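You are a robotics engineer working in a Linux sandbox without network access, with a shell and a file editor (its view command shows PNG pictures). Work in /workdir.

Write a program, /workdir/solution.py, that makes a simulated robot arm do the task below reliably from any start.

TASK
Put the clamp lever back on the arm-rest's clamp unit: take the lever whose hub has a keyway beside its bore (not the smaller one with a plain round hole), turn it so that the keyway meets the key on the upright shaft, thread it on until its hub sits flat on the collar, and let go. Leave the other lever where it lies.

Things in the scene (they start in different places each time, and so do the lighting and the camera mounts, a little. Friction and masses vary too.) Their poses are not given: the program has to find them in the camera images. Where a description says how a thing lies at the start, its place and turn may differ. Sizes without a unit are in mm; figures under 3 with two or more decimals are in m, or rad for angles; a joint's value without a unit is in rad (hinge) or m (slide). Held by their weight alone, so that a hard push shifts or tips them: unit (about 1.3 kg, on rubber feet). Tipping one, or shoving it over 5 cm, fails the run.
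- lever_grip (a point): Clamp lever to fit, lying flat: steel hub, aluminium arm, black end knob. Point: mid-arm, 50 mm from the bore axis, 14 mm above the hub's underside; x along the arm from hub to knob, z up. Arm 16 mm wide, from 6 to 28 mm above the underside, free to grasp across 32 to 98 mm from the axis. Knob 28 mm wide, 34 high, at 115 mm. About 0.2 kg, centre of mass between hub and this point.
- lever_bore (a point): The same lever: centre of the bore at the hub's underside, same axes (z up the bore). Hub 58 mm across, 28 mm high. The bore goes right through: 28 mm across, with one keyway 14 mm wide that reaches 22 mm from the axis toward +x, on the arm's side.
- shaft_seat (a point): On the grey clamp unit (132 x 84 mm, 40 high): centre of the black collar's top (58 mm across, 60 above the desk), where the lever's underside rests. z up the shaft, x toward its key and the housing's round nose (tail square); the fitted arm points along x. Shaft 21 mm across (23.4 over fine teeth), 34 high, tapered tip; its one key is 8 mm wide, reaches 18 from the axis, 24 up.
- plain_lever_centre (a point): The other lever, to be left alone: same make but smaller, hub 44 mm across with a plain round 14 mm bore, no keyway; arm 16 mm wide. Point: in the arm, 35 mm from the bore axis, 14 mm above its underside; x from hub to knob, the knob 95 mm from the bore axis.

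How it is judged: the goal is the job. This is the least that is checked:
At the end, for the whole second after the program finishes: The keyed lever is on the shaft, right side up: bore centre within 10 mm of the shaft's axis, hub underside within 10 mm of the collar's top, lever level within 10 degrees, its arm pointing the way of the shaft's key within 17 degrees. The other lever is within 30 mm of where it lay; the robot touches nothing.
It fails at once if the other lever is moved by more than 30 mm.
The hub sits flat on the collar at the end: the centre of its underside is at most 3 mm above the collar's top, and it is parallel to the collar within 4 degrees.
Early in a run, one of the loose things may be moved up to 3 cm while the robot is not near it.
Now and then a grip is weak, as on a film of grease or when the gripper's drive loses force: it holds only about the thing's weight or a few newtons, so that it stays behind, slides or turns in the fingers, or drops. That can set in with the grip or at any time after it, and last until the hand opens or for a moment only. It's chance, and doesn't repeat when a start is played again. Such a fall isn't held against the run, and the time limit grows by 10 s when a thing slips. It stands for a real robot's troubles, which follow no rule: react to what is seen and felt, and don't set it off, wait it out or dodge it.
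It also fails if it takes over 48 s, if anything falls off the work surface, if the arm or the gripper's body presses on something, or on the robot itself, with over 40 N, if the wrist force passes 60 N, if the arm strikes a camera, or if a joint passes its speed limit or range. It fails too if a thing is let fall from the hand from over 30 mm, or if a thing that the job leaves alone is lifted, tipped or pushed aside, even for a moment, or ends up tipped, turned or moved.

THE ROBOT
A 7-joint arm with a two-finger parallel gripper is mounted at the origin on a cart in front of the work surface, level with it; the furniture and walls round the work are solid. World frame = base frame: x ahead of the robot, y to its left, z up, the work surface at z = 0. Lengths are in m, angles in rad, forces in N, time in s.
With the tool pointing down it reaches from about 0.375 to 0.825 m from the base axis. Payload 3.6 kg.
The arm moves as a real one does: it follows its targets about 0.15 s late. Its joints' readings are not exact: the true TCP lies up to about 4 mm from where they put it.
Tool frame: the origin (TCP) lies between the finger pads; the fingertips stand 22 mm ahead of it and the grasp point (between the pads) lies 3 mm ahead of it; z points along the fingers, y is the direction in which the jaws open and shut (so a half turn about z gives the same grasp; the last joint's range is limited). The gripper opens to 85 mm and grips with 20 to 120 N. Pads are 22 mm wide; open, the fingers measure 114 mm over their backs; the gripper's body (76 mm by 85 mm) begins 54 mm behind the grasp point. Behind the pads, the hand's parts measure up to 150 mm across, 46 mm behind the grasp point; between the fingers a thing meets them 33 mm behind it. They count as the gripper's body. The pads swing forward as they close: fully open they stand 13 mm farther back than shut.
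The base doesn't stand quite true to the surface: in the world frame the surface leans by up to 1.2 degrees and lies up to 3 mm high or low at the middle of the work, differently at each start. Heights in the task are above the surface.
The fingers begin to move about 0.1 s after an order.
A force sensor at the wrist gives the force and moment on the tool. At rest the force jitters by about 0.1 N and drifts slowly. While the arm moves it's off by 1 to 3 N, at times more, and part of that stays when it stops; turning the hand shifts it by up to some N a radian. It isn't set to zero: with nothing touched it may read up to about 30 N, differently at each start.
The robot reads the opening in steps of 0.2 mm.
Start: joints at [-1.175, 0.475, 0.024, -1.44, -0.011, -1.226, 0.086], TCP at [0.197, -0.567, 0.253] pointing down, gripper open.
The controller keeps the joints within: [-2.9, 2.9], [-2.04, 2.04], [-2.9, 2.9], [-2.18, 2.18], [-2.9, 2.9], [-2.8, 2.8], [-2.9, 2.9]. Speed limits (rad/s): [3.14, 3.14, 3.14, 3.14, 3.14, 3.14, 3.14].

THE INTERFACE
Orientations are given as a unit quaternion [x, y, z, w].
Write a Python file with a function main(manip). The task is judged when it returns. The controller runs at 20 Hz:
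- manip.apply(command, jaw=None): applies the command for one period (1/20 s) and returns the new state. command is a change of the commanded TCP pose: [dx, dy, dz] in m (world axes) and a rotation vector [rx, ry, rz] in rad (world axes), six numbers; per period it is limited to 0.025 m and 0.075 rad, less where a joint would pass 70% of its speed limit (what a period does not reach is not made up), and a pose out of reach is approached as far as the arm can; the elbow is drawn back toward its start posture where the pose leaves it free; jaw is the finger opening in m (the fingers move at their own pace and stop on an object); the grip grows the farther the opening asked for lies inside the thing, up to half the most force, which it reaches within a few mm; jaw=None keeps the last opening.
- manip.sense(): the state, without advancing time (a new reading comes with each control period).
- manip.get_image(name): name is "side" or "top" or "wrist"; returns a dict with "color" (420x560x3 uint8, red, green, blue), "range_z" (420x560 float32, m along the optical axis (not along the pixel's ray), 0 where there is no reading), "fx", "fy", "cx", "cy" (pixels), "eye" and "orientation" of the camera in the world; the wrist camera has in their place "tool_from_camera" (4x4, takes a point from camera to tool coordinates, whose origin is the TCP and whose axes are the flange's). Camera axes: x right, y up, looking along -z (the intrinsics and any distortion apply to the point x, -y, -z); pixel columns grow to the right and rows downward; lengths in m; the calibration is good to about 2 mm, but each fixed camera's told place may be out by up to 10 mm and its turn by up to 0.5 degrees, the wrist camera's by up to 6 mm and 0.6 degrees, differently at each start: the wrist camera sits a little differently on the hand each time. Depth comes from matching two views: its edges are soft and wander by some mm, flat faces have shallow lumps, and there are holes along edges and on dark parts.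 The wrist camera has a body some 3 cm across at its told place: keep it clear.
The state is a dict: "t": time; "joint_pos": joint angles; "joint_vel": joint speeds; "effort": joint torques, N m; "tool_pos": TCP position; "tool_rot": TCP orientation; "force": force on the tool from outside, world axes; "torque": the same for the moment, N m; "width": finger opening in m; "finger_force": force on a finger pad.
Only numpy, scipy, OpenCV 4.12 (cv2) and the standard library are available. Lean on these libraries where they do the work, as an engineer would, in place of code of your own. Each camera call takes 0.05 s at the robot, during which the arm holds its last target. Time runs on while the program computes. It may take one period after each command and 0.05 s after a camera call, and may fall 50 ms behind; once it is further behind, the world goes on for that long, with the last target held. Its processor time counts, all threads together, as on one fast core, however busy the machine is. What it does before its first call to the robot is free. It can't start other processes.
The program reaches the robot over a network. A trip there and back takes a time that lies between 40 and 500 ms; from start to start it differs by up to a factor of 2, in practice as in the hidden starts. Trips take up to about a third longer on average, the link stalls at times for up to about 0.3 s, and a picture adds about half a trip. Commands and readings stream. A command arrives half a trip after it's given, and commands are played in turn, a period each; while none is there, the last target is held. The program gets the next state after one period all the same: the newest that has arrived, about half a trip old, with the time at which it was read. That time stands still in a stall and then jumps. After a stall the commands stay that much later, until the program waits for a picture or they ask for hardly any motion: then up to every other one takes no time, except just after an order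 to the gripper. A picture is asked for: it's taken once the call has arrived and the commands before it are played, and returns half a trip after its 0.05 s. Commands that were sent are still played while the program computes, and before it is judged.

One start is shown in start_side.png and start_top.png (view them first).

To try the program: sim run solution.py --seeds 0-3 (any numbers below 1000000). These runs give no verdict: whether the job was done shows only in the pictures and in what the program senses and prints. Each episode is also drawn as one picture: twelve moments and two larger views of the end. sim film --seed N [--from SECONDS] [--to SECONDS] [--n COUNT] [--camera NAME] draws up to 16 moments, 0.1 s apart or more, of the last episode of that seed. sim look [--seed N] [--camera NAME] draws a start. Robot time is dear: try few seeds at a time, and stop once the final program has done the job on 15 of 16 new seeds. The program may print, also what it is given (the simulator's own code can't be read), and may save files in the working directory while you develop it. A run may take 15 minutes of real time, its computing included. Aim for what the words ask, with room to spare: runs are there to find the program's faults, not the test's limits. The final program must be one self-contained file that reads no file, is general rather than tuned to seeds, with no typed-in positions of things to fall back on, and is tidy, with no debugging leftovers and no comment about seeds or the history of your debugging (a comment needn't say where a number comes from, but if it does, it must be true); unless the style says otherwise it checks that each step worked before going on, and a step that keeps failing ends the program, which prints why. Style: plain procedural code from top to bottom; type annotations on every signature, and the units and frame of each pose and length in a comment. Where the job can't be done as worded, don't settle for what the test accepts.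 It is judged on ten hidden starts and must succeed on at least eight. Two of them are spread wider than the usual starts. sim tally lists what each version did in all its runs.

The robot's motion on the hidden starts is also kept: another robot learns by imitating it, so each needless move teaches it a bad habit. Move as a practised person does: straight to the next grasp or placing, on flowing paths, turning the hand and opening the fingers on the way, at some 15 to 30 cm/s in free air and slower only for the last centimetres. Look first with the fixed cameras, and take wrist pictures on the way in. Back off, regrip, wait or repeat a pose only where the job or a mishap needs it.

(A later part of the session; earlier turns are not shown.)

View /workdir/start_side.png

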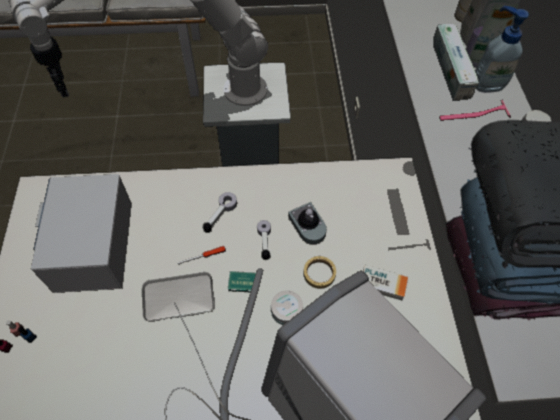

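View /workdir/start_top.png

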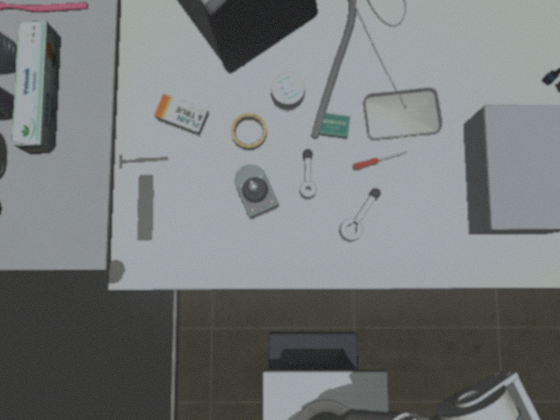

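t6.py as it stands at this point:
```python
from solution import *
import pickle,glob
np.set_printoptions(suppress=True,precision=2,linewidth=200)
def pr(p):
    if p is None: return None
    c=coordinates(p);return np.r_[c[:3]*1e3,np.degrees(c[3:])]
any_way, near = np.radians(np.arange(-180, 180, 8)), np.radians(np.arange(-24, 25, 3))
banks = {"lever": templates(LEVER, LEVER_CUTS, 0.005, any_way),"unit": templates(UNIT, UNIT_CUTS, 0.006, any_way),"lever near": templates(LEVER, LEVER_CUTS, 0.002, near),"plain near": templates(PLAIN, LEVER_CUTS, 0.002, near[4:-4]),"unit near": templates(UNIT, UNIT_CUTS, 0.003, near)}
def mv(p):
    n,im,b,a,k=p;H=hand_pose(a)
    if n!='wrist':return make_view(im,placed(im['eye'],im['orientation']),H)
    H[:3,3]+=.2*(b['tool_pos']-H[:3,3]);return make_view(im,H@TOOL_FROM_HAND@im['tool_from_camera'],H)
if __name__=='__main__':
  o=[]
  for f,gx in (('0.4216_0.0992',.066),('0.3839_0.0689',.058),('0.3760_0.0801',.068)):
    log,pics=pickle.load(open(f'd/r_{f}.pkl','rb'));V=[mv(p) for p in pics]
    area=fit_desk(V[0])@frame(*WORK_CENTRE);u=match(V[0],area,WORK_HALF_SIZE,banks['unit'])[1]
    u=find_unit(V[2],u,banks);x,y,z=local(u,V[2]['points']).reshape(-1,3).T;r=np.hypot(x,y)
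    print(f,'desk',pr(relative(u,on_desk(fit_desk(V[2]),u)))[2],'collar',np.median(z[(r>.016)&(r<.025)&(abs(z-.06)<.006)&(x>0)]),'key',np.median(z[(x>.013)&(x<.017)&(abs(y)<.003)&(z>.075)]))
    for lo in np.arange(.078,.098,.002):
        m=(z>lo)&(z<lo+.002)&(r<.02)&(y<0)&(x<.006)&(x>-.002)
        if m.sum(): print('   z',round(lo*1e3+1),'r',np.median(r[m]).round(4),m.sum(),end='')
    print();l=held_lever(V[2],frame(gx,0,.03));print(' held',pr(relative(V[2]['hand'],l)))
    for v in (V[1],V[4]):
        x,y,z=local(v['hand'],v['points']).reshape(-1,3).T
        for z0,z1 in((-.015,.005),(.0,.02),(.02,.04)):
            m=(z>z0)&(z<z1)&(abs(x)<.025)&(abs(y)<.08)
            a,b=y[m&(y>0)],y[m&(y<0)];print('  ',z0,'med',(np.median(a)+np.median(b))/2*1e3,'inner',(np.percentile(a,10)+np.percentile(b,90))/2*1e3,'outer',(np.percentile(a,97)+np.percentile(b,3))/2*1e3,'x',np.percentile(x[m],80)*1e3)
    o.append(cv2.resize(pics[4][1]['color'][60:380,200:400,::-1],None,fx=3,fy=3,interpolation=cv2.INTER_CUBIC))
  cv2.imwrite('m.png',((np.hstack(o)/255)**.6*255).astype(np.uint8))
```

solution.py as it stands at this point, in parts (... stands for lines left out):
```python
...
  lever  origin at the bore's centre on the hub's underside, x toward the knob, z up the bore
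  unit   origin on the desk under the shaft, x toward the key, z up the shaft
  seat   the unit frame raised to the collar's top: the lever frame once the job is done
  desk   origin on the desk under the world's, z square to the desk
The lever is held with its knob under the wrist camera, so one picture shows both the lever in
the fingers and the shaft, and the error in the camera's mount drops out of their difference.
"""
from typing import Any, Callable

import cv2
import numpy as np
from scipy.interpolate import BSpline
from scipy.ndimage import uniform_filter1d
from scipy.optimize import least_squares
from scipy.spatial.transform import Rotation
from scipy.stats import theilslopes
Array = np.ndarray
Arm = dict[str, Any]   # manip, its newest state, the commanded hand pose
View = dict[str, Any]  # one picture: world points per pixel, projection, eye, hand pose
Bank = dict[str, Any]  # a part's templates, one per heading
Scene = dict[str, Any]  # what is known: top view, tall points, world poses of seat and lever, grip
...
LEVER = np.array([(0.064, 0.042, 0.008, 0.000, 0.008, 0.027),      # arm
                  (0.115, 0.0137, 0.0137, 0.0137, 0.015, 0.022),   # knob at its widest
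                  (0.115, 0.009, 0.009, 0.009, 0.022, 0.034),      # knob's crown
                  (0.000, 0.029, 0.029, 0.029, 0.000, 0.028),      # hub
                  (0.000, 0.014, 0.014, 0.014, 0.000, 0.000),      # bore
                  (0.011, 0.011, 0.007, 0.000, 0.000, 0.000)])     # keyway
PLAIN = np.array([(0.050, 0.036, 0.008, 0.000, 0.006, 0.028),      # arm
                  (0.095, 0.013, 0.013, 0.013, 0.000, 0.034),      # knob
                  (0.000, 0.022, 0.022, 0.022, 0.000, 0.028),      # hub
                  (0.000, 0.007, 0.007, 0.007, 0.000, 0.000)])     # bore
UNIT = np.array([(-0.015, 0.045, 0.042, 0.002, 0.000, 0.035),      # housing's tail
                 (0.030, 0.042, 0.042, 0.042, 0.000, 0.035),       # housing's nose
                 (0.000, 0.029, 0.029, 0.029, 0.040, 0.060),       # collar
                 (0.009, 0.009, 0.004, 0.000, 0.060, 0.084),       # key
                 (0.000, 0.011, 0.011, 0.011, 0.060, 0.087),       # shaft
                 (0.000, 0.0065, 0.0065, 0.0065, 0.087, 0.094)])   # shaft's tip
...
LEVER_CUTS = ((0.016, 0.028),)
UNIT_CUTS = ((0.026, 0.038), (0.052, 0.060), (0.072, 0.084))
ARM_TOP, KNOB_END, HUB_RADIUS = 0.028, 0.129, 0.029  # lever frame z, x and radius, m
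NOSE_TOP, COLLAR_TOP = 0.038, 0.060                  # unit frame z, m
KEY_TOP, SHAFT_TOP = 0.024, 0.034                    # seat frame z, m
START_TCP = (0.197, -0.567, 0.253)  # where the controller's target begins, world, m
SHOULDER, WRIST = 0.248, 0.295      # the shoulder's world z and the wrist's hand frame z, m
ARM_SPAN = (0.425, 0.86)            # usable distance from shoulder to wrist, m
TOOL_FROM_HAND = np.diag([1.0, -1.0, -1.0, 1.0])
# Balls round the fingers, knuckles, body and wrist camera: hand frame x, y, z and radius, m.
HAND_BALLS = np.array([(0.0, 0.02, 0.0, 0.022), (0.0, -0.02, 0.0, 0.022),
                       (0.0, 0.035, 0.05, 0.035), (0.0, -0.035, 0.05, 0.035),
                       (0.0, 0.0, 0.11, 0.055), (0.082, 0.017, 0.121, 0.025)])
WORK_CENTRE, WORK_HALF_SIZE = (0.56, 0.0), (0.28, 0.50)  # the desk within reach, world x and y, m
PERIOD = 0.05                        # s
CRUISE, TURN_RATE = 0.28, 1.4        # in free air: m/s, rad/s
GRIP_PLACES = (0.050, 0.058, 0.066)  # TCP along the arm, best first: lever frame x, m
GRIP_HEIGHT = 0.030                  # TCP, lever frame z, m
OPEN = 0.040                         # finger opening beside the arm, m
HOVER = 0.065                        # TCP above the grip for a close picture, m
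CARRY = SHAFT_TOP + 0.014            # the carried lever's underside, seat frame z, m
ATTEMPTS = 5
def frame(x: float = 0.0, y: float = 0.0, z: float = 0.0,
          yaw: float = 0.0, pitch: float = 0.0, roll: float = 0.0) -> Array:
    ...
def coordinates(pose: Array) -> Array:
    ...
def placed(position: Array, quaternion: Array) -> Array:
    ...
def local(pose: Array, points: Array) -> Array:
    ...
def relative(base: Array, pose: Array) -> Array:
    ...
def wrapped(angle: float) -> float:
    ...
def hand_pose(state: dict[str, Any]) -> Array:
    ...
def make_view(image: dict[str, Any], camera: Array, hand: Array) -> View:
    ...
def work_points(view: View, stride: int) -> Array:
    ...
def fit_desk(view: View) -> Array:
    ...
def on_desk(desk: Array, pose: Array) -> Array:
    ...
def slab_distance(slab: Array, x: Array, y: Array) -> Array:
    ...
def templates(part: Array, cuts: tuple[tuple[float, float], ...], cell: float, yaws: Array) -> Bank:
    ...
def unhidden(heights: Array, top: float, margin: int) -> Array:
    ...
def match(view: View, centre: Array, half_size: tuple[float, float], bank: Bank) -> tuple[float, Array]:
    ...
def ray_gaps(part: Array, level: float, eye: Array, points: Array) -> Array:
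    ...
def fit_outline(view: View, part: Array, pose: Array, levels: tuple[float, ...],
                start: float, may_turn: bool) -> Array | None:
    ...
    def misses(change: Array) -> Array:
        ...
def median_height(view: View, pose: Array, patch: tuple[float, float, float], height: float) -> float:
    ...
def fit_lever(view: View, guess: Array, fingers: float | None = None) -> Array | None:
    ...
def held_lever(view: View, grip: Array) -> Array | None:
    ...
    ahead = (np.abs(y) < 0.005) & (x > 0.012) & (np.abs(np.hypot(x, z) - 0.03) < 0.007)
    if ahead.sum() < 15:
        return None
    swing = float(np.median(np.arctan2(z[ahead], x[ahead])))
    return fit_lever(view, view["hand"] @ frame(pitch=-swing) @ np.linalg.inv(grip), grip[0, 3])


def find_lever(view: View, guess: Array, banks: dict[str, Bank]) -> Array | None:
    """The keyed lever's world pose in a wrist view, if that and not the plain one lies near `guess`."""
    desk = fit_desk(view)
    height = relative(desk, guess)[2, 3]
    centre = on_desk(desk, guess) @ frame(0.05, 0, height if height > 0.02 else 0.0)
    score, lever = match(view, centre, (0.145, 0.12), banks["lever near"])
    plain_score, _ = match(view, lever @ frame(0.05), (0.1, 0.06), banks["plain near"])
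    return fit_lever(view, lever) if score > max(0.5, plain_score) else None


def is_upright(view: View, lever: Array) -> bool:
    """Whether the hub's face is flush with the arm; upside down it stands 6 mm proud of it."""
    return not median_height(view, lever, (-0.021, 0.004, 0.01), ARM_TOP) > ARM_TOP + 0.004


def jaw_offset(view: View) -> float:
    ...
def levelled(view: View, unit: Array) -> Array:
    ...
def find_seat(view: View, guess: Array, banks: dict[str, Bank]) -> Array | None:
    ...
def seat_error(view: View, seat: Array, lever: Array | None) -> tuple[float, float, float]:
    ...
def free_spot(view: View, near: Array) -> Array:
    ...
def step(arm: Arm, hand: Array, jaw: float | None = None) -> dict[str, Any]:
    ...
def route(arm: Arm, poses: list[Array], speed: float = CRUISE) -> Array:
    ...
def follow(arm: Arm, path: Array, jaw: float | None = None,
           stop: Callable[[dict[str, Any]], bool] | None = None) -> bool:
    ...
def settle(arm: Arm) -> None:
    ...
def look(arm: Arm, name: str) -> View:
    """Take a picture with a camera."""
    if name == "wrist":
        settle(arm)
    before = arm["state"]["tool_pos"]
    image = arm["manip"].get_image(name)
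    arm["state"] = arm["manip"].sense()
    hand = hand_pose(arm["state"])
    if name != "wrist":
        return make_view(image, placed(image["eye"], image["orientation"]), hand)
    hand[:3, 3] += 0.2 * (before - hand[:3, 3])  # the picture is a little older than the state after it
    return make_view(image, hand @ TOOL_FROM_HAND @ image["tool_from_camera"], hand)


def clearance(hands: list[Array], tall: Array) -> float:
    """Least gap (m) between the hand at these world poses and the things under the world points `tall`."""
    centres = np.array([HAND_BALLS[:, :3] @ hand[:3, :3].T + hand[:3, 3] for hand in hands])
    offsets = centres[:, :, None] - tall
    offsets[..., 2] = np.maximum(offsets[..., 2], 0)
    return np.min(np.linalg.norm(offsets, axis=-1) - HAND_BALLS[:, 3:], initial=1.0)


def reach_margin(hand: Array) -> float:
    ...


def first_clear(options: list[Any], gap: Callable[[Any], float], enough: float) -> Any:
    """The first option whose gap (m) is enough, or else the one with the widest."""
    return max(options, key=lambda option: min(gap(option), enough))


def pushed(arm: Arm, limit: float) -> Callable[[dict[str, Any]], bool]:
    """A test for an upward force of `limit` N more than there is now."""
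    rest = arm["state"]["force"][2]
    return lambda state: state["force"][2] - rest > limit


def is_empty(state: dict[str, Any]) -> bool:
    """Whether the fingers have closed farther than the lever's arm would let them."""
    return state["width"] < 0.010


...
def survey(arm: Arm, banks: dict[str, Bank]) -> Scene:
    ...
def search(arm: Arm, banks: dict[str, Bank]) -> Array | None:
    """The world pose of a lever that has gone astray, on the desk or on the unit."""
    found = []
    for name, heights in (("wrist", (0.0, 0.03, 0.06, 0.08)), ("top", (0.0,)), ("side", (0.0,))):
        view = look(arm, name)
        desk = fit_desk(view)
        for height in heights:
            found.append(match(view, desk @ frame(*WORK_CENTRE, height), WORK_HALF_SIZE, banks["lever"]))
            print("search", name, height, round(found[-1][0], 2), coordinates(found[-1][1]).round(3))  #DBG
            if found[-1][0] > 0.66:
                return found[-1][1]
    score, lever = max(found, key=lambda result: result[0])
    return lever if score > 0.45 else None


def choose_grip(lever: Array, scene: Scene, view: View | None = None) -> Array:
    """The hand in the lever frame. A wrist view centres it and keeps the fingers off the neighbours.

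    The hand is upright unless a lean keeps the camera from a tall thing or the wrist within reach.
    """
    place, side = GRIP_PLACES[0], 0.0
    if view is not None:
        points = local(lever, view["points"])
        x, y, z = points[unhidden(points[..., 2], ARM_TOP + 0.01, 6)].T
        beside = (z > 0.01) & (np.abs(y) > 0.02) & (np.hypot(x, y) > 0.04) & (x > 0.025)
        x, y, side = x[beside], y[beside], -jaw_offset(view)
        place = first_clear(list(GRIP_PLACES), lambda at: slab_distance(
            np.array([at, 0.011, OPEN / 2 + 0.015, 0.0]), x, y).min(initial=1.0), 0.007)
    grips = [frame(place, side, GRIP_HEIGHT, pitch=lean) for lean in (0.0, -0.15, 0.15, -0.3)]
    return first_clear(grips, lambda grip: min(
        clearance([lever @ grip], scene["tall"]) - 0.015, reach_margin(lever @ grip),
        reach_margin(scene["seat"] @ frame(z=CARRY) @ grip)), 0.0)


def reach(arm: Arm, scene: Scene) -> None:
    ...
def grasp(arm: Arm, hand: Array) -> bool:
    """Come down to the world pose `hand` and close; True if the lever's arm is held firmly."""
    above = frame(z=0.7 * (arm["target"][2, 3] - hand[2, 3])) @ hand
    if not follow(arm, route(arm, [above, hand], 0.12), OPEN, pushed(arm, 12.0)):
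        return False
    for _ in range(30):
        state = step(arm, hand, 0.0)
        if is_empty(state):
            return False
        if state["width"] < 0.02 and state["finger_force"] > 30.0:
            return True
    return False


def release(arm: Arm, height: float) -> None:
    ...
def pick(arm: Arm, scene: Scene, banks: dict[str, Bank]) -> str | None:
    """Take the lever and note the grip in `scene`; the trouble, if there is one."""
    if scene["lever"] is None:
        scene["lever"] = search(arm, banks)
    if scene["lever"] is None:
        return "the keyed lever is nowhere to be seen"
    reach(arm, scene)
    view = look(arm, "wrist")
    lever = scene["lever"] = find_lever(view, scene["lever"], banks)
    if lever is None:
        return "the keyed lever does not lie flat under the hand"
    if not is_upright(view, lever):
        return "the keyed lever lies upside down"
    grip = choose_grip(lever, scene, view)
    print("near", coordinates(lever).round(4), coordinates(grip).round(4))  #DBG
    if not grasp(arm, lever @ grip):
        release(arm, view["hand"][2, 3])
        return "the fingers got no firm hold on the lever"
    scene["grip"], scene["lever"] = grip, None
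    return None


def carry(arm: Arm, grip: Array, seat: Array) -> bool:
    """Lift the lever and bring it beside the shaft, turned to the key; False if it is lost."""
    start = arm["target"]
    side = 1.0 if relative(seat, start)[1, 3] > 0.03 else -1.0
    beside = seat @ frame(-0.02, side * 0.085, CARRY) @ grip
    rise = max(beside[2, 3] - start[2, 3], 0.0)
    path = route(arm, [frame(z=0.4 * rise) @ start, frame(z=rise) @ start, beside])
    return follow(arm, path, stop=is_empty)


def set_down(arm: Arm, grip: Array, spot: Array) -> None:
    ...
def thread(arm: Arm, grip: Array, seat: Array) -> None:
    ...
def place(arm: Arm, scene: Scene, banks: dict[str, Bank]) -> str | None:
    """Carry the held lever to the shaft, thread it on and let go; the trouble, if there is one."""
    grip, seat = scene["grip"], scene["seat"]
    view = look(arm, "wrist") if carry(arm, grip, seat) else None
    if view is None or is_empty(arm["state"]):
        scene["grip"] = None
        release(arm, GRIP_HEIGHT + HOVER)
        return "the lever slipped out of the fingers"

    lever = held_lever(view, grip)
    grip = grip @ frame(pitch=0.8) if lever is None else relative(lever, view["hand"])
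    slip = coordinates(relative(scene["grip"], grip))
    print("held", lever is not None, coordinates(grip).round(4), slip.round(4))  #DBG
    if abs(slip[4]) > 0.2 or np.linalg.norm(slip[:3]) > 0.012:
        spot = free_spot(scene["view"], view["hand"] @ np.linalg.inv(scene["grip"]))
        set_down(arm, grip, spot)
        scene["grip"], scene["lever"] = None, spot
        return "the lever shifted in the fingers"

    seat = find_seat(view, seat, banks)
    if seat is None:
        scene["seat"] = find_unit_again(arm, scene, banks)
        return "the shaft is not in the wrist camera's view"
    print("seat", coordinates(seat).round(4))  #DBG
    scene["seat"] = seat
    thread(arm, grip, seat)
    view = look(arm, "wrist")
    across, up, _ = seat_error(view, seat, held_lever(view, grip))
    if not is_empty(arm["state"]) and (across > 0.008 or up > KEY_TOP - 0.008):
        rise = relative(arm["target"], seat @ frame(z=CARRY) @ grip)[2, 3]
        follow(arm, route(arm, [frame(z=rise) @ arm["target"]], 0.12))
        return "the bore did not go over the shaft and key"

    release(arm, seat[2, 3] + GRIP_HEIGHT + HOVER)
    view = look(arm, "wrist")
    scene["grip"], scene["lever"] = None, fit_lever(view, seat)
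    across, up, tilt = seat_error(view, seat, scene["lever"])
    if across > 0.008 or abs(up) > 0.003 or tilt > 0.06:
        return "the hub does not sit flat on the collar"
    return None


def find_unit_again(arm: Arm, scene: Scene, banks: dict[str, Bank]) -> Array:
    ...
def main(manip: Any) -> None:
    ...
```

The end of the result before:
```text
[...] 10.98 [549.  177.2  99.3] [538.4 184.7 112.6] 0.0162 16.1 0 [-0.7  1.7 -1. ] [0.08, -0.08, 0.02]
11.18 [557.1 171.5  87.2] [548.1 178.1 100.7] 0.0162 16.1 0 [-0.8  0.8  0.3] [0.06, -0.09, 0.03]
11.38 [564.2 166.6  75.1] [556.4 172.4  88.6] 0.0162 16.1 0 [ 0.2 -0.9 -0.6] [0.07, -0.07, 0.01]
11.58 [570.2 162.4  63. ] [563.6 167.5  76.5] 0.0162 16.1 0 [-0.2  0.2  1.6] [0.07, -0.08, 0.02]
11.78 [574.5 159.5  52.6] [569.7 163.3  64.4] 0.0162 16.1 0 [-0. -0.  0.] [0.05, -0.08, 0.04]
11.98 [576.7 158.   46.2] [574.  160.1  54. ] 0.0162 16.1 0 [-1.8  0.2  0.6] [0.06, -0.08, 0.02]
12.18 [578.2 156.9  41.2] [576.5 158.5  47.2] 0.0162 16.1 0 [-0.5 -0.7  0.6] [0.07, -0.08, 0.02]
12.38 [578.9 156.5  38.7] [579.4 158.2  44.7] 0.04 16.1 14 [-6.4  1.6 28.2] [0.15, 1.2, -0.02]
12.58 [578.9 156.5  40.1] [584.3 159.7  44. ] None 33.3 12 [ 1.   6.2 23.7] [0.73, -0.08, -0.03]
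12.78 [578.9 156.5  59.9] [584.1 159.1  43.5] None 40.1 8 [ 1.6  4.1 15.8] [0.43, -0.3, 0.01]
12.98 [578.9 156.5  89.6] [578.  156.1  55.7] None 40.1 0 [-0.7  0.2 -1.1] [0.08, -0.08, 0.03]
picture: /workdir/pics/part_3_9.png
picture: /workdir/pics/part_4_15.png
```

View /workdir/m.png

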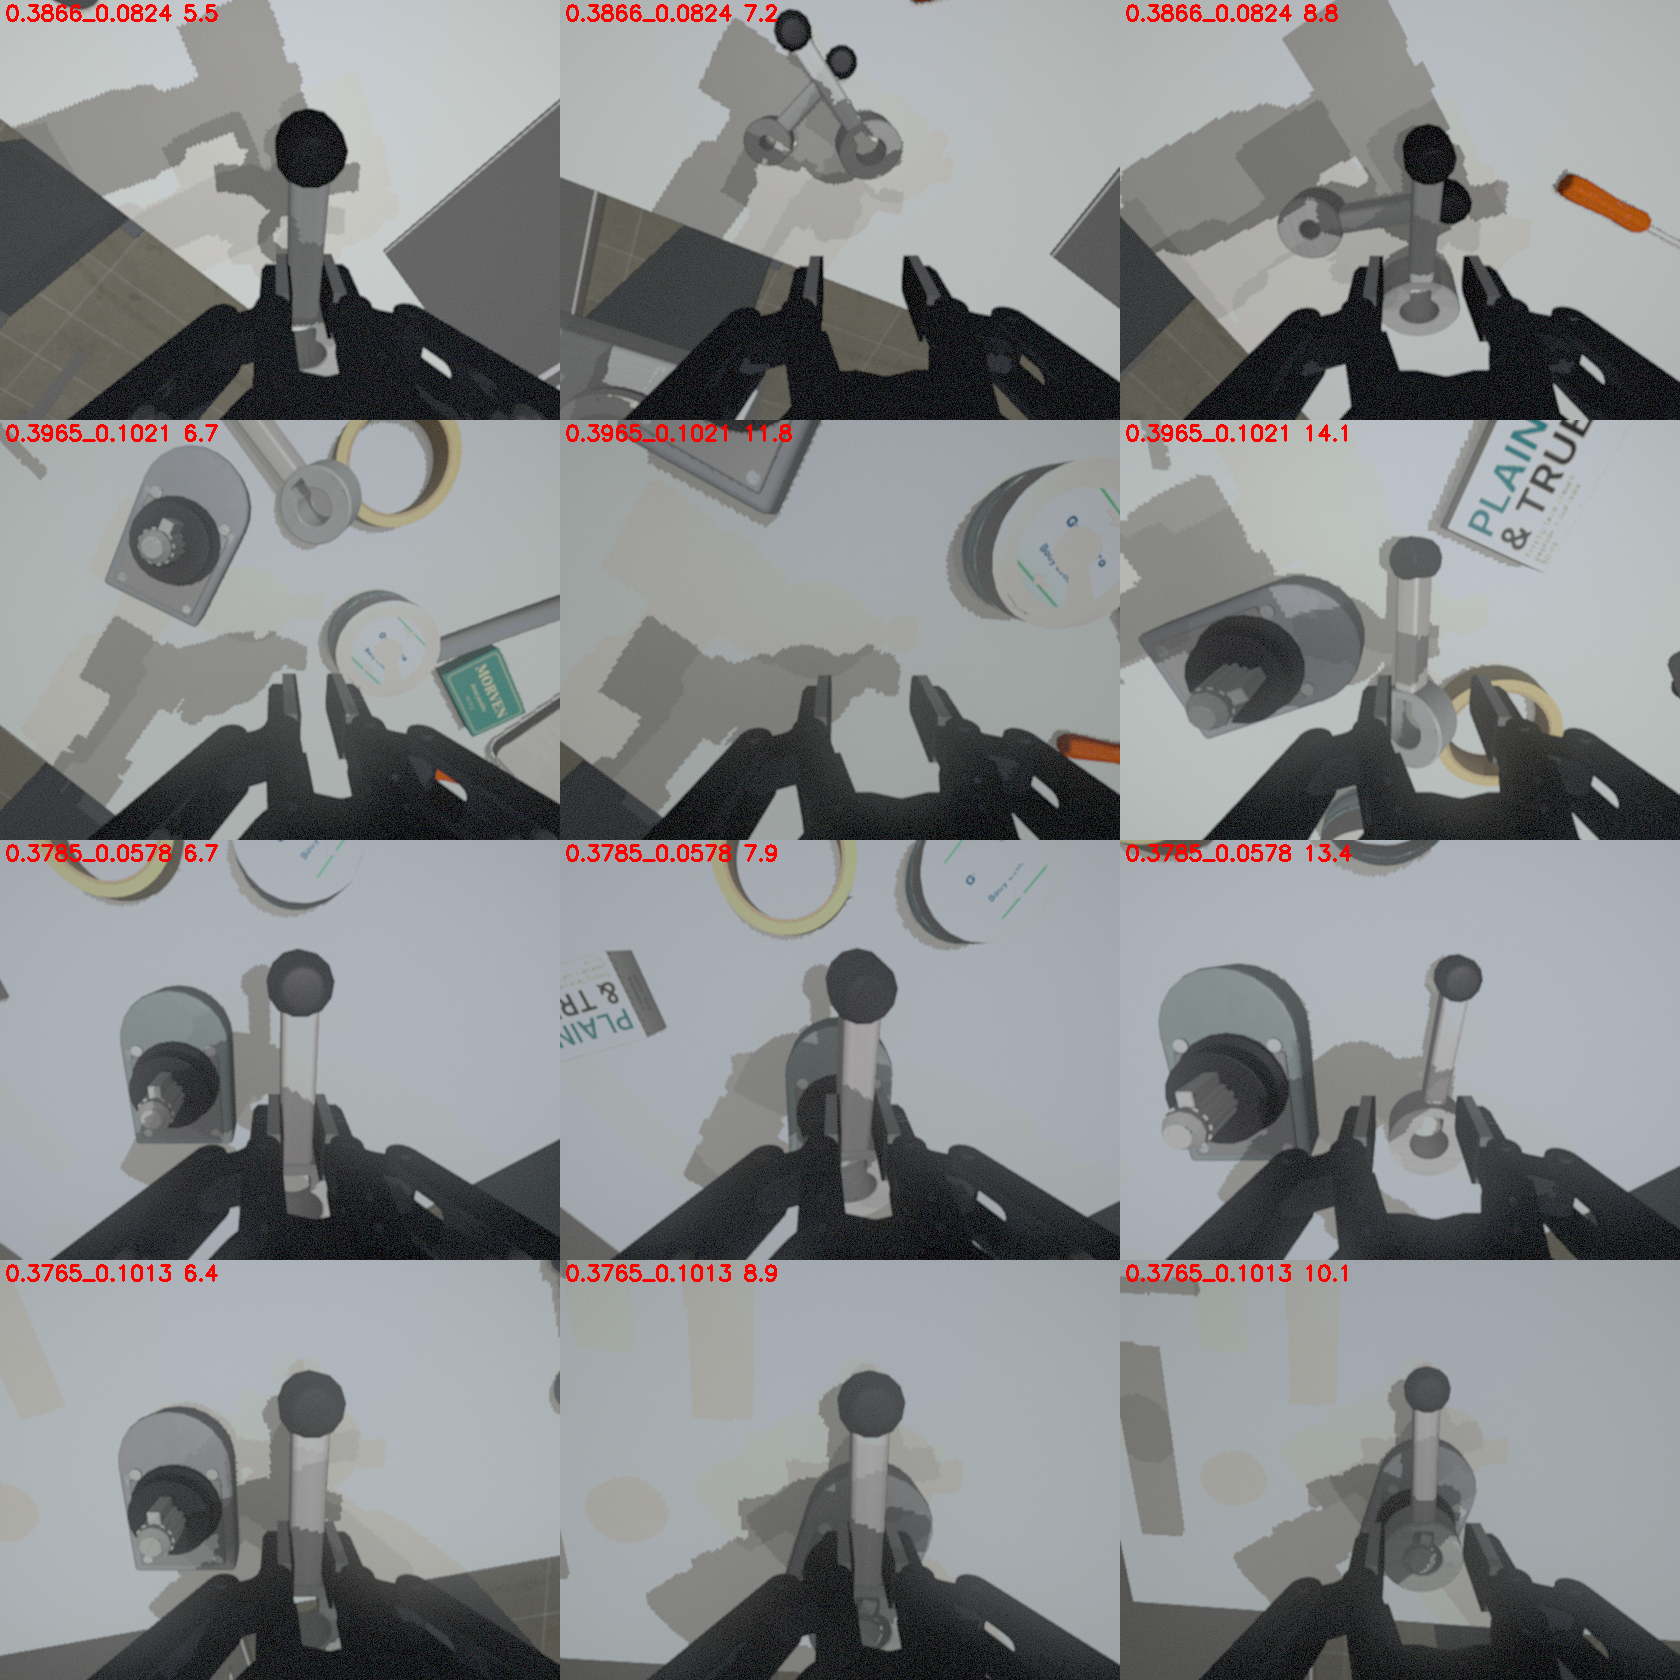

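```bash
cd /workdir; python3 - <<'E'
s=open('src.py').read()
def rep(a,b):
    global s
    assert s.count(a)==1,a
    s=s.replace(a,b)
def block(a,b,new):
    global s
    i=s.index(a);j=s.index(b,i);s=s[:i]+new+s[j:]
block('def find_lever(','def is_upright','''def leaning(flat: Array, pitch: float, roll: float) -> Array:
    """The world pose of a lever tilted from the world pose `flat`, its lowest point kept at that level."""
    lowest = np.min(frame(pitch=pitch, roll=roll)[2, :2] @ [(-HUB_RADIUS, KNOB_END, 0, 0), (0, 0, HUB_RADIUS, -HUB_RADIUS)])
    return flat @ frame(z=-lowest, pitch=pitch, roll=roll)


def rolled(view: View, lever: Array) -> Array:
    """The lever's world pose turned about its arm to match the slope of the hub's face."""
    x, y, z = local(lever, view["points"][::2, ::2]).reshape(-1, 3).astype(float).T
    face = (np.abs(np.hypot(x, y) - 0.021) < 0.003) & (np.abs(z - ARM_TOP) < 0.012) & (x < 0.01)
    if face.sum() < 30 or np.ptp(y[face]) < 0.02:
        return lever
    slope = theilslopes(z[face], y[face])[0]
    return lever @ frame(z=ARM_TOP, roll=np.arctan(slope)) @ frame(z=-ARM_TOP) if abs(slope) > 0.08 else lever


def find_lever(view: View, guess: Array, banks: dict[str, Bank]) -> Array | None:
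    """The keyed lever's world pose in a wrist view, if that and not the plain one lies near `guess`.

    It is looked for lying flat, on the desk or at the height of `guess`, and then leaning on something.
    """
    desk = fit_desk(view)
    height = relative(desk, guess)[2, 3]
    flat = on_desk(desk, guess) @ frame(z=height if height > 0.02 else 0.0)
    leans = [leaning(on_desk(desk, guess), pitch, roll)
             for pitch in (0.0, -0.17, 0.17, -0.34, 0.34) for roll in (0.0, -0.3, 0.3)]
    for poses in ([flat], leans):
        score, lever = max((match(view, pose @ frame(0.05), (0.145, 0.12), banks["lever near"]) for pose in poses),
                           key=lambda result: result[0])
        plain_score, _ = match(view, lever @ frame(0.05), (0.1, 0.06), banks["plain near"])
        lever = fit_lever(view, lever) if score > max(0.5, plain_score) else None
        print("find", round(score, 2), round(plain_score, 2), lever is not None)  #DBG
        if lever is not None:
            return rolled(view, lever)
    return None


''')
open('src.py','w').write(s)
E
sed -i 's/from solution import/from src import/' t6.py
cat > t10.py <<'E'
from t6 import *
import time
def W(f): return [mv(p) for p in pickle.load(open(f'd/r_{f}.pkl','rb'))[1] if p[0]=='wrist']
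for f,i,g in (('0.3866_0.0824',2,(.525,-.14,0,1.047)),('0.3866_0.0824',3,(.525,-.14,0,1.047)),('0.3965_0.1021',3,(.77,.2,0,1.606)),('0.3785_0.0578',3,(.53,.185,0,-.768)),('0.3765_0.1013',3,(.503,.276,.0638,-.213)),('0.3765_0.1013',3,(.505,.276,.064,.07)),('0.3965_0.1021',5,(.48,-.235,0,-.6))):
    v=W(f)[i];t=time.process_time();l=find_lever(v,frame(*g),banks);print(f,i,pr(l),l is not None and (is_upright(v,l),median_height(v,l,(-.021,.004,.01),.028)),time.process_time()-t)
E
python3 t10.py
```

```text
find 0.59 0.27 True
0.3866_0.0824 2 [ 524.48 -141.33   -1.24   54.98   -6.95    0.72] (True, 0.03123369812965393) 0.041964759999999934
find 0.36 0.27 False
find 0.67 0.58 True
0.3866_0.0824 3 [ 523.16 -139.13    5.66   59.13  -14.41    0.22] (True, 0.027697039768099785) 0.10382973999999989
find 0.47 0.52 False
find 0.63 0.59 True
0.3965_0.1021 3 [778.   194.36  13.46  90.91   6.18 -33.93] (True, 0.026857435703277588) 0.10275977999999997
find 0.74 0.56 True
0.3785_0.0578 3 [531.83 183.14  -1.64 -44.23  -1.61   0.81] (False, 0.03407132253050804) 0.03416505000000014
find 0.68 0.66 True
0.3765_0.1013 3 [503.41 274.66  65.32   5.34   0.44  -0.74] (True, 0.028130413964390755) 0.03330070000000007
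find 0.66 0.66 True
0.3765_0.1013 3 [503.44 274.71  65.54   5.31   0.64  -0.74] (True, 0.027812281623482704) 0.03310928999999985
find 0.39 0.84 False
find 0.41 0.81 False
0.3965_0.1021 5 None False 0.08298308999999993
```

```bash
cd /workdir; python3 - <<'E'
s=open('src.py').read()
def rep(a,b):
    global s
    assert s.count(a)==1,a
    s=s.replace(a,b)
def block(a,b,new):
    global s
    i=s.index(a);j=s.index(b,i);s=s[:i]+new+s[j:]
block('def find_lever(','def is_upright','''def find_lever(view: View, guess: Array, banks: dict[str, Bank]) -> Array | None:
    """The keyed lever's world pose in a wrist view, if that and not the plain one lies near `guess`.

    It may lie flat, on the desk or at the height of `guess`, or after a fall lean on something.
    """
    desk = fit_desk(view)
    flat, height = on_desk(desk, guess), relative(desk, guess)[2, 3]
    window = (0.145, 0.12)  # half size of the area searched, m
    score, lever = match(view, flat @ frame(0.05, 0, height if height > 0.025 else 0.0), window, banks["lever near"])
    if score < 0.62:
        tilted = max((match(view, leaning(flat, pitch, roll) @ frame(0.05), window, banks["lever near"])
                      for pitch in (0.0, -0.17, 0.17, -0.34, 0.34) for roll in (0.0, -0.3, 0.3)), key=itemgetter(0))
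        if tilted[0] > score + 0.05:
            score, lever = tilted
    plain_score, _ = match(view, lever @ frame(0.05), (0.1, 0.06), banks["plain near"])
    print("find", round(score, 2), round(plain_score, 2))  #DBG
    lever = fit_lever(view, lever) if score > max(0.45, plain_score - 0.12) else None
    return None if lever is None else rolled(view, lever)


''')
rep("from typing import","from operator import itemgetter\nfrom typing import")
rep("key=lambda spot: spot[0])","key=itemgetter(0))")
rep('''key=lambda result: result[0])
    return lever if score > 0.45 else None''','''key=itemgetter(0))
    return lever if score > 0.5 else None''')
rep("if found[-1][0] > 0.66:","if found[-1][0] > 0.6:")
rep('''    if scene["lever"] is None:
        return "the keyed lever is nowhere to be seen"''','''    if scene["lever"] is None:
        rise_to(arm, 0.2)  # for a wider view
        return "the keyed lever is nowhere to be seen"''')
rep("the keyed lever does not lie flat under the hand","the wrist camera finds no keyed lever that can be gripped")
rep('scene["grip"], scene["lever"] = None, fit_lever(view, seat)','scene["grip"], scene["lever"] = None, find_lever(view, seat, banks)')
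rep('''def clearance(hands: list[Array], tall: Array) -> float:
    """Least gap (m) between the hand at these world poses and the things under the world points `tall`."""
    centres = np.array([HAND_BALLS[:, :3] @ hand[:3, :3].T + hand[:3, 3] for hand in hands])''','''def clearance(hands: list[Array], balls: Array, tall: Array) -> float:
    """Least gap (m) between balls on the hand at these world poses and things under the world points `tall`."""
    centres = np.array([balls[:, :3] @ hand[:3, :3].T + hand[:3, 3] for hand in hands])''')
rep("- HAND_BALLS[:, 3:], initial","- balls[:, 3:], initial")
rep('clearance([lever @ grip], scene["tall"])','clearance([lever @ grip], HAND_BALLS, scene["tall"])')
rep('''    paths = [route(arm, poses) for poses in options]
    follow(arm, first_clear(paths, lambda path: clearance([frame(*at) for at in path[::3]], tall), 0.03), OPEN)
''','''    follow(arm, clear_route(arm, options, HAND_BALLS, tall, 0.03), OPEN)
''')
rep('''def pushed(''','''def clear_route(arm: Arm, options: list[list[Array]], balls: Array, tall: Array, enough: float) -> Array:
    """The first of the routes past these lists of world poses that keeps `enough` (m) from tall things."""
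    return first_clear([route(arm, poses) for poses in options],
                       lambda path: clearance([frame(*place) for place in path[::2]], balls, tall), enough)


def pushed(''')
rep('''WORK_CENTRE, WORK''','''# Balls round the held lever's hub and knob, likewise.
LEVER_BALLS = np.array([(-0.05, 0.0, -0.016, 0.032), (0.065, 0.0, -0.013, 0.02)])
WORK_CENTRE, WORK''')
block('def carry(','def go_to_free_spot','''def carry(arm: Arm, scene: Scene) -> bool:
    """Bring the lever beside the shaft, turned to the key, no higher than need be; False if it slips."""
    start, seat = arm["target"], scene["seat"]
    side = 1.0 if relative(seat, start)[1, 3] > 0.03 else -1.0
    beside = seat @ frame(-0.02, side * 0.085, CARRY) @ scene["grip"]
    options = []
    for below in (0.025, 0.0, -0.025):  # how far under its last height the lever starts across, m
        rise = max(beside[2, 3] - below - start[2, 3], 0.0)
        options.append([frame(z=0.5 * rise) @ start, frame(z=rise) @ start, beside])
    tall = np.vstack([scene["tall"], seat[:3, 3] + SHAFT_TOP * seat[:3, 2]])
    return follow(arm, clear_route(arm, options, LEVER_BALLS, tall, 0.015), stop=slipping(arm, 0.02))


''')
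rep('carry(arm, scene["grip"], scene["seat"])','carry(arm, scene)')
rep("SHAFT_TOP + HANG)","SHAFT_TOP + HANG - 0.02)")
rep("HANG = 0.135 ","HANG = 0.130 ")
rep('''    """Whether the fingers have closed farther than the lever's arm would let them."""
    return state["width"] < 0.010''','''    """Whether fingers that were told to close press on nothing, or on less than the lever's arm."""
    return state["width"] < 0.010 or state["finger_force"] < 0.5''')
rep("if is_firm(state) or is_empty(state) or touching > 8:","if is_firm(state) or touching > 8:")
rep('''    settle(arm)
    if not is_empty(arm["state"]):''','''    settle(arm)
    for _ in range(5):  # a lever that slides may yet catch on its knob
        if is_empty(arm["state"]) and arm["state"]["width"] > 0.010:
            step(arm, arm["target"])
    if not is_empty(arm["state"]):''')
rep('''    above = frame(z=0.7 * (arm["target"][2, 3] - hand[2, 3])) @ hand''','''    above = hand @ frame(z=0.7 * (arm["target"][2, 3] - hand[2, 3]))''')
rep("step(arm, frame(z=0.02) @ arm[\"target\"])","step(arm, arm[\"target\"] @ frame(z=0.02))")
rep('''    place, side = GRIP_PLACES[0], 0.0
''','''    place, side, height = GRIP_PLACES[0], 0.0, GRIP_HEIGHT
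''')
rep('''    grips = [frame(place, side, GRIP_HEIGHT, pitch=lean)''','''        tips = relative(fit_desk(view), lever)[2] @ [(place, place), (-0.035, 0.035), (height - 0.022,) * 2, (1, 1)]
        height += np.clip(0.004 - tips.min(), 0.0, 0.008)  # off the desk beside a leaning lever
    grips = [frame(place, side, height, pitch=lean)''')
rep("abs(z - GRIP_HEIGHT) < 0.008","-0.006 < z - GRIP_HEIGHT < 0.010")
open('src.py','w').write(s)
E
python3 t10.py
python3 - <<'E'
s=open('/workdir/wrap2.txt').read()
s=s.replace("if s.jaw>0.02 or s.n>=a+b:","if s.jaw>0.02 or s.n>=a+b or (s.n>a+3 and s.log[-1][2]['finger_force']<.3):")
open('/workdir/wrap2.txt','w').write(s)
E
(cat src.py wrap.txt wrap2.txt; echo "PLANS={'0.3866':dict(jaw=('G',42,999,.01593)),'0.3965':dict(jaw=('G',25,999,.01597)),'0.4173':dict(jaw=('G',25,12,.01593)),'0.3785':dict(jaw=('T',14,999,.0165)),'0.3658':dict(jaw=('G',22,3,.01597)),'0.3765':dict(jaw=('G',28,999,.0159))}") > dev.py;  sim run dev.py --seeds 7,9,11,13,15,16 | grep -v 'drawn\|^    T '
```

```text
find 0.89 0.59
0.3866_0.0824 2 [ 524.47 -139.93    5.86   59.25  -14.43    0.3 ] (True, 0.027106216177344322) 0.09653149000000005
find 0.67 0.58
0.3866_0.0824 3 [ 523.16 -139.13    5.66   59.13  -14.41    0.22] (True, 0.027697039768099785) 0.09438488999999994
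find 0.63 0.59
0.3965_0.1021 3 [778.   194.36  13.46  90.91   6.18 -33.93] (True, 0.026857435703277588) 0.09198573999999993
find 0.74 0.56
0.3785_0.0578 3 [531.83 183.14  -1.64 -44.23  -1.61   0.81] (False, 0.03407132253050804) 0.030896739999999978
find 0.68 0.66
0.3765_0.1013 3 [503.41 274.66  65.32   5.34   0.44  -0.74] (True, 0.028130413964390755) 0.030539320000000147
find 0.66 0.66
0.3765_0.1013 3 [503.44 274.71  65.54   5.31   0.64  -0.74] (True, 0.027812281623482704) 0.030261340000000025
find 0.39 0.84
0.3965_0.1021 5 None False 0.07806254999999984
seed 7: ran (19.58 s, 0.42 s of it while the program computed)
  peaks (forces smoothed over 0.04 s; joint_speed as a share of its limit): {'wrist_N': 21.03, 'joint_speed': 0.49}
  printed:
    far 0.93 0.77 [ 0.526  0.37  -0.489] [ 0.445 -0.33   0.768]
    plan 0.3866 {'jaw': ('G', 42, 999, 0.01593)}
    find 0.76 0.59
    near [ 0.4369 -0.3375 -0.0065  0.789  -0.0133  0.0056] [ 0.05   -0.0021  0.03    0.      0.      0.    ]
    spot [ 0.508  0.223  0.006 -0.366 -0.011  0.022]
    Attempt 1, at 10.2 s: the grip was weak or the lever had moved in it.
    search wrist 0.0 0.72 [ 0.55   0.2    0.004 -0.349  0.001  0.014]
    find 0.8 0.61
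    near [ 0.5478  0.2016  0.0041 -0.4051  0.0013  0.0137] [ 0.05   -0.0022  0.03    0.      0.      0.    ]
    held [ 0.0501 -0.0023  0.0308 -0.     -0.0032 -0.    ]
    seat [ 0.5534  0.3747  0.0668 -0.3695  0.0011  0.0154]
    waited 0 T 15.34 h 35.2 bore [-3.  -2.8 43.6] shift [0. 0.] F [-0.3 -0.6  0.6] w 0.0144 62
    offset [ 0.5  0.3 -0.  -0.3  0.4]
    find 0.68 0.69
    offset [ 0.9 -0.5 -0.4 -0.3 -0. ]
    Done: the keyed lever sits flat on the collar.
    LOG 0.3866_0.0824
seed 9: ran (11.62 s, 0.18 s of it while the program computed)
  peaks (forces smoothed over 0.04 s; joint_speed as a share of its limit): {'wrist_N': 4.17, 'joint_speed': 0.62}
  printed:
    far 0.93 0.81 [0.664 0.25  0.489] [ 0.625 -0.115  2.025]
    plan 0.3965 {'jaw': ('G', 25, 999, 0.01597)}
    find 0.78 0.64
    near [ 6.049e-01 -1.016e-01 -1.000e-04  2.024e+00 -6.900e-03  1.430e-02] [0.05   0.0015 0.03   0.     0.     0.    ]
    Attempt 1, at 7.0 s: the lever slipped out of the fingers.
    search wrist 0.0 0.3 [ 0.745  0.24  -0.004 -2.723 -0.009  0.005]
    search wrist 0.03 0.37 [ 0.66   0.24   0.027 -0.349  0.003 -0.01 ]
    search wrist 0.06 0.23 [ 0.775  0.241  0.056  3.142 -0.006  0.009]
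    search wrist 0.08 0.19 [ 0.73   0.196  0.077 -2.583 -0.01   0.004]
    search top 0.0 0.46 [ 0.48  -0.235  0.001 -0.628  0.002 -0.011]
    search side 0.0 0.4 [ 0.71   0.05  -0.012 -0.349  0.01  -0.005]
    Attempt 2, at 8.1 s: the keyed lever is nowhere to be seen.
    search wrist 0.0 0.32 [ 7.900e-01 -6.000e-02 -1.000e-03  1.745e+00  7.000e-03  8.000e-03]
    search wrist 0.03 0.4 [ 0.66   0.24   0.027 -0.349  0.004 -0.01 ]
    search wrist 0.06 0.24 [ 0.78   0.24   0.056  3.142 -0.007  0.008]
    search wrist 0.08 0.18 [ 0.731  0.201  0.077 -2.583 -0.01   0.003]
    search top 0.0 0.43 [ 0.48  -0.235  0.001 -0.628  0.004 -0.013]
    search side 0.0 0.45 [ 0.475 -0.25  -0.01  -0.489  0.006 -0.004]
    Attempt 3, at 8.8 s: the keyed lever is nowhere to be seen.
    search wrist 0.0 0.32 [ 0.735  0.235 -0.003 -2.723 -0.009  0.005]
    search wrist 0.03 0.39 [ 0.66   0.24   0.027 -0.349  0.003 -0.01 ]
    search wrist 0.06 0.24 [ 0.78   0.24   0.056  3.142 -0.006  0.008]
    search wrist 0.08 0.19 [ 0.73   0.201  0.077 -2.583 -0.009  0.004]
    search top 0.0 0.41 [ 0.48  -0.23   0.001 -0.628  0.002 -0.012]
    search side 0.0 0.41 [ 0.48  -0.25  -0.009 -0.489  0.009 -0.006]
    Attempt 4, at 9.3 s: the keyed lever is nowhere to be seen.
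    search wrist 0.0 0.33 [ 7.900e-01 -6.000e-02 -1.000e-03  1.745e+00  7.000e-03  8.000e-03]
    search wrist 0.03 0.41 [ 0.66   0.24   0.027 -0.349  0.003 -0.01 ]
    search wrist 0.06 0.24 [ 0.78   0.24   0.056  3.142 -0.006  0.008]
    search wrist 0.08 0.18 [ 0.73   0.201  0.077 -2.583 -0.01   0.003]
    search top 0.0 0.47 [ 0.48  -0.245  0.001 -0.489  0.005 -0.012]
    search side 0.0 0.44 [ 0.48  -0.25  -0.009 -0.489  0.007 -0.005]
    Attempt 5, at 9.8 s: the keyed lever is nowhere to be seen.
    search wrist 0.0 0.33 [ 7.900e-01 -6.000e-02 -1.000e-03  1.745e+00  7.000e-03  8.000e-03]
    search wrist 0.03 0.39 [ 0.66   0.24   0.027 -0.349  0.003 -0.01 ]
    search wrist 0.06 0.23 [ 0.78   0.24   0.056  3.142 -0.006  0.008]
    search wrist 0.08 0.18 [ 0.73   0.201  0.077 -2.583 -0.01   0.003]
    search top 0.0 0.46 [ 0.475 -0.24   0.001 -0.489  0.005 -0.011]
    search side 0.0 0.43 [ 0.475 -0.235 -0.009 -0.628  0.01  -0.008]
    Attempt 6, at 10.3 s: the keyed lever is nowhere to be seen.
    Stopped after 6 attempts: the keyed lever is nowhere to be seen.
    LOG 0.3965_0.1021
seed 11: ran (19.87 s, 0.42 s of it while the program computed)
  peaks (forces smoothed over 0.04 s; joint_speed as a share of its limit): {'wrist_N': 17.0, 'joint_speed': 0.36}
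  printed:
    far 0.95 0.76 [ 0.466  0.316 -0.628] [ 0.51   0.125 -1.885]
    plan 0.3658 {'jaw': ('G', 22, 3, 0.01597)}
    find 0.79 0.68
    near [ 5.3180e-01  1.0150e-01 -5.2000e-03 -1.9286e+00 -1.4400e-02  8.0000e-04] [0.05   0.0009 0.03   0.     0.     0.    ]
    spot [ 0.474  0.173 -0.005 -0.725 -0.006 -0.004]
    Attempt 1, at 11.2 s: the grip was weak or the lever had moved in it.
    search wrist 0.0 0.65 [ 0.505  0.15  -0.005 -0.768 -0.011 -0.01 ]
    find 0.73 0.6
    near [ 0.5     0.1498 -0.0051 -0.7124 -0.0162 -0.011 ] [0.05  0.001 0.03  0.    0.    0.   ]
    held [ 0.0509  0.0014  0.0313 -0.     -0.0034  0.    ]
    seat [ 0.4809  0.3171  0.054  -0.6496 -0.0097 -0.0106]
    waited 1 T 15.62 h 35.2 bore [-2.6 -4.6 43.9] shift [0. 0.] F [0.5 0.6 0.9] w 0.0146 60
    offset [ 0.2  0.3 -0.2 -0.2  0.5]
    find 0.64 0.69
    offset [ 1.2  0.5 -0.2 -0.7  0.2]
    Done: the keyed lever sits flat on the collar.
    LOG 0.3658_0.1021
seed 13: ran (19.61 s, 0.41 s of it while the program computed)
  peaks (forces smoothed over 0.04 s; joint_speed as a share of its limit): {'wrist_N': 31.76, 'joint_speed': 0.26}
  printed:
    far 0.93 0.74 [ 0.592  0.376 -0.349] [ 0.645 -0.175 -1.885]
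    plan 0.4173 {'jaw': ('G', 25, 12, 0.01593)}
    find 0.79 0.64
    near [ 6.394e-01 -1.823e-01 -1.800e-03 -1.938e+00 -1.510e-02 -1.610e-02] [0.05   0.0022 0.03   0.     0.     0.    ]
    spot [ 0.601  0.075  0.007 -1.066  0.008 -0.   ]
    Attempt 1, at 10.7 s: the grip was weak or the lever had moved in it.
    search wrist 0.0 0.76 [ 0.62   0.03   0.    -1.047  0.003 -0.014]
    find 0.76 0.61
    near [ 6.1920e-01  3.3500e-02  6.0000e-04 -1.0751e+00  6.9000e-03 -1.4600e-02] [0.05   0.0026 0.03   0.     0.     0.    ]
    held [ 0.0511  0.0029  0.031  -0.      0.0054 -0.    ]
    seat [ 0.5986  0.3486  0.0619 -0.3292  0.0051 -0.0071]
    waited 0 T 15.41 h 35.2 bore [-1.8 -4.  42.9] shift [0. 0.] F [0.4 0.7 0. ] w 0.0144 62
    offset [0.1 0.1 0.4 0.1 0.6]
    find 0.66 0.68
    offset [ 0.7  0.4  0.1 -0.2 -0.1]
    Done: the keyed lever sits flat on the collar.
    LOG 0.4173_0.0746
seed 15: ran (15.59 s, 0.38 s of it while the program computed)
  peaks (forces smoothed over 0.04 s; joint_speed as a share of its limit): {'wrist_N': 9.05, 'joint_speed': 0.32}
  printed:
    far 0.93 0.72 [ 0.64   0.256 -0.628] [ 0.505  0.09  -1.047]
    plan 0.3785 {'jaw': ('T', 14, 999, 0.0165)}
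    find 0.81 0.65
    near [ 0.5015  0.0576  0.     -0.9893  0.0177  0.0145] [ 0.05   -0.0056  0.03    0.      0.      0.    ]
    held [ 0.0501 -0.0057  0.0302  0.      0.0041 -0.    ]
    seat [ 0.6463  0.2515  0.0644 -0.628   0.0128  0.016 ]
    Attempt 1, at 8.2 s: the lever slipped out of the fingers.
    search wrist 0.0 0.28 [ 7.550e-01  1.800e-01  2.000e-03  2.862e+00 -7.000e-03 -2.000e-02]
    search wrist 0.03 0.24 [ 0.655  0.249  0.034 -0.768  0.015  0.014]
    search wrist 0.06 0.58 [ 0.645  0.249  0.064 -0.628  0.013  0.016]
    search wrist 0.08 0.2 [ 0.705  0.263  0.084  1.745 -0.021 -0.003]
    search top 0.0 0.44 [ 0.42  -0.18  -0.003  0.07  -0.002  0.02 ]
    search side 0.0 0.46 [ 0.435 -0.18  -0.006  0.07  -0.005  0.013]
    find 0.62 0.65
    near [ 0.6465  0.2535  0.0644 -0.6862  0.0194  0.0155] [ 0.05   -0.0057  0.03    0.      0.      0.    ]
    held [ 0.0499 -0.0059  0.031  -0.      0.0049 -0.    ]
    seat [ 0.6116  0.2245  0.0645 -0.7476  0.0141  0.0166]
    waited 0 T 11.58 h 35.2 bore [ 0.1 -3.1 43.8] shift [0. 0.] F [-0.1  0.1  1.5] w 0.0144 61
    offset [-0.1  0.4 -0.1 -0.3  0.4]
    find 0.68 0.69
    offset [-0.1  0.5  0.1 -0.2  0.3]
    Done: the keyed lever sits flat on the collar.
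    LOG 0.3785_0.0578
seed 16: ran (19.35 s, 0.25 s of it while the program computed)
  peaks (forces smoothed over 0.04 s; joint_speed as a share of its limit): {'wrist_N': 12.85, 'joint_speed': 0.36}
  printed:
    far 0.95 0.81 [ 0.496  0.274 -0.209] [ 0.525 -0.195 -2.025]
    plan 0.3765 {'jaw': ('G', 28, 999, 0.0159)}
    find 0.76 0.6
    near [ 0.5346 -0.1881  0.0072 -2.0203 -0.0124 -0.0031] [ 0.05   -0.0014  0.03    0.      0.      0.    ]
    held [ 0.0508 -0.001   0.0313 -0.      0.0557 -0.    ]
    Attempt 1, at 4.5 s: the grip faltered on the way.
    spot [ 4.550e-01 -1.220e-01  1.000e-03 -1.097e+00 -1.400e-02 -7.000e-03]
    Attempt 2, at 10.7 s: the grip was weak or the lever had moved in it.
    search wrist 0.0 0.73 [ 0.47  -0.155  0.009 -1.047 -0.004 -0.012]
    find 0.75 0.63
    near [ 0.4711 -0.1507  0.0089 -1.1034 -0.0048 -0.0121] [ 0.05   -0.0016  0.03    0.      0.      0.    ]
    held [ 0.0502 -0.0012  0.032   0.      0.0032  0.    ]
    seat [ 0.5029  0.2767  0.064  -0.2128  0.0029 -0.0148]
    waited 0 T 15.52 h 35.2 bore [-3.5  1.  42. ] shift [0. 0.] F [-0.1  0.4  0.6] w 0.0142 64
    offset [ 0.   0.4  0.1 -0.   0.6]
    find 0.67 0.69
    offset [ 0.5  0.1  0.4 -0.1  0.2]
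    Done: the keyed lever sits flat on the collar.
    LOG 0.3765_0.1013
6 run
```

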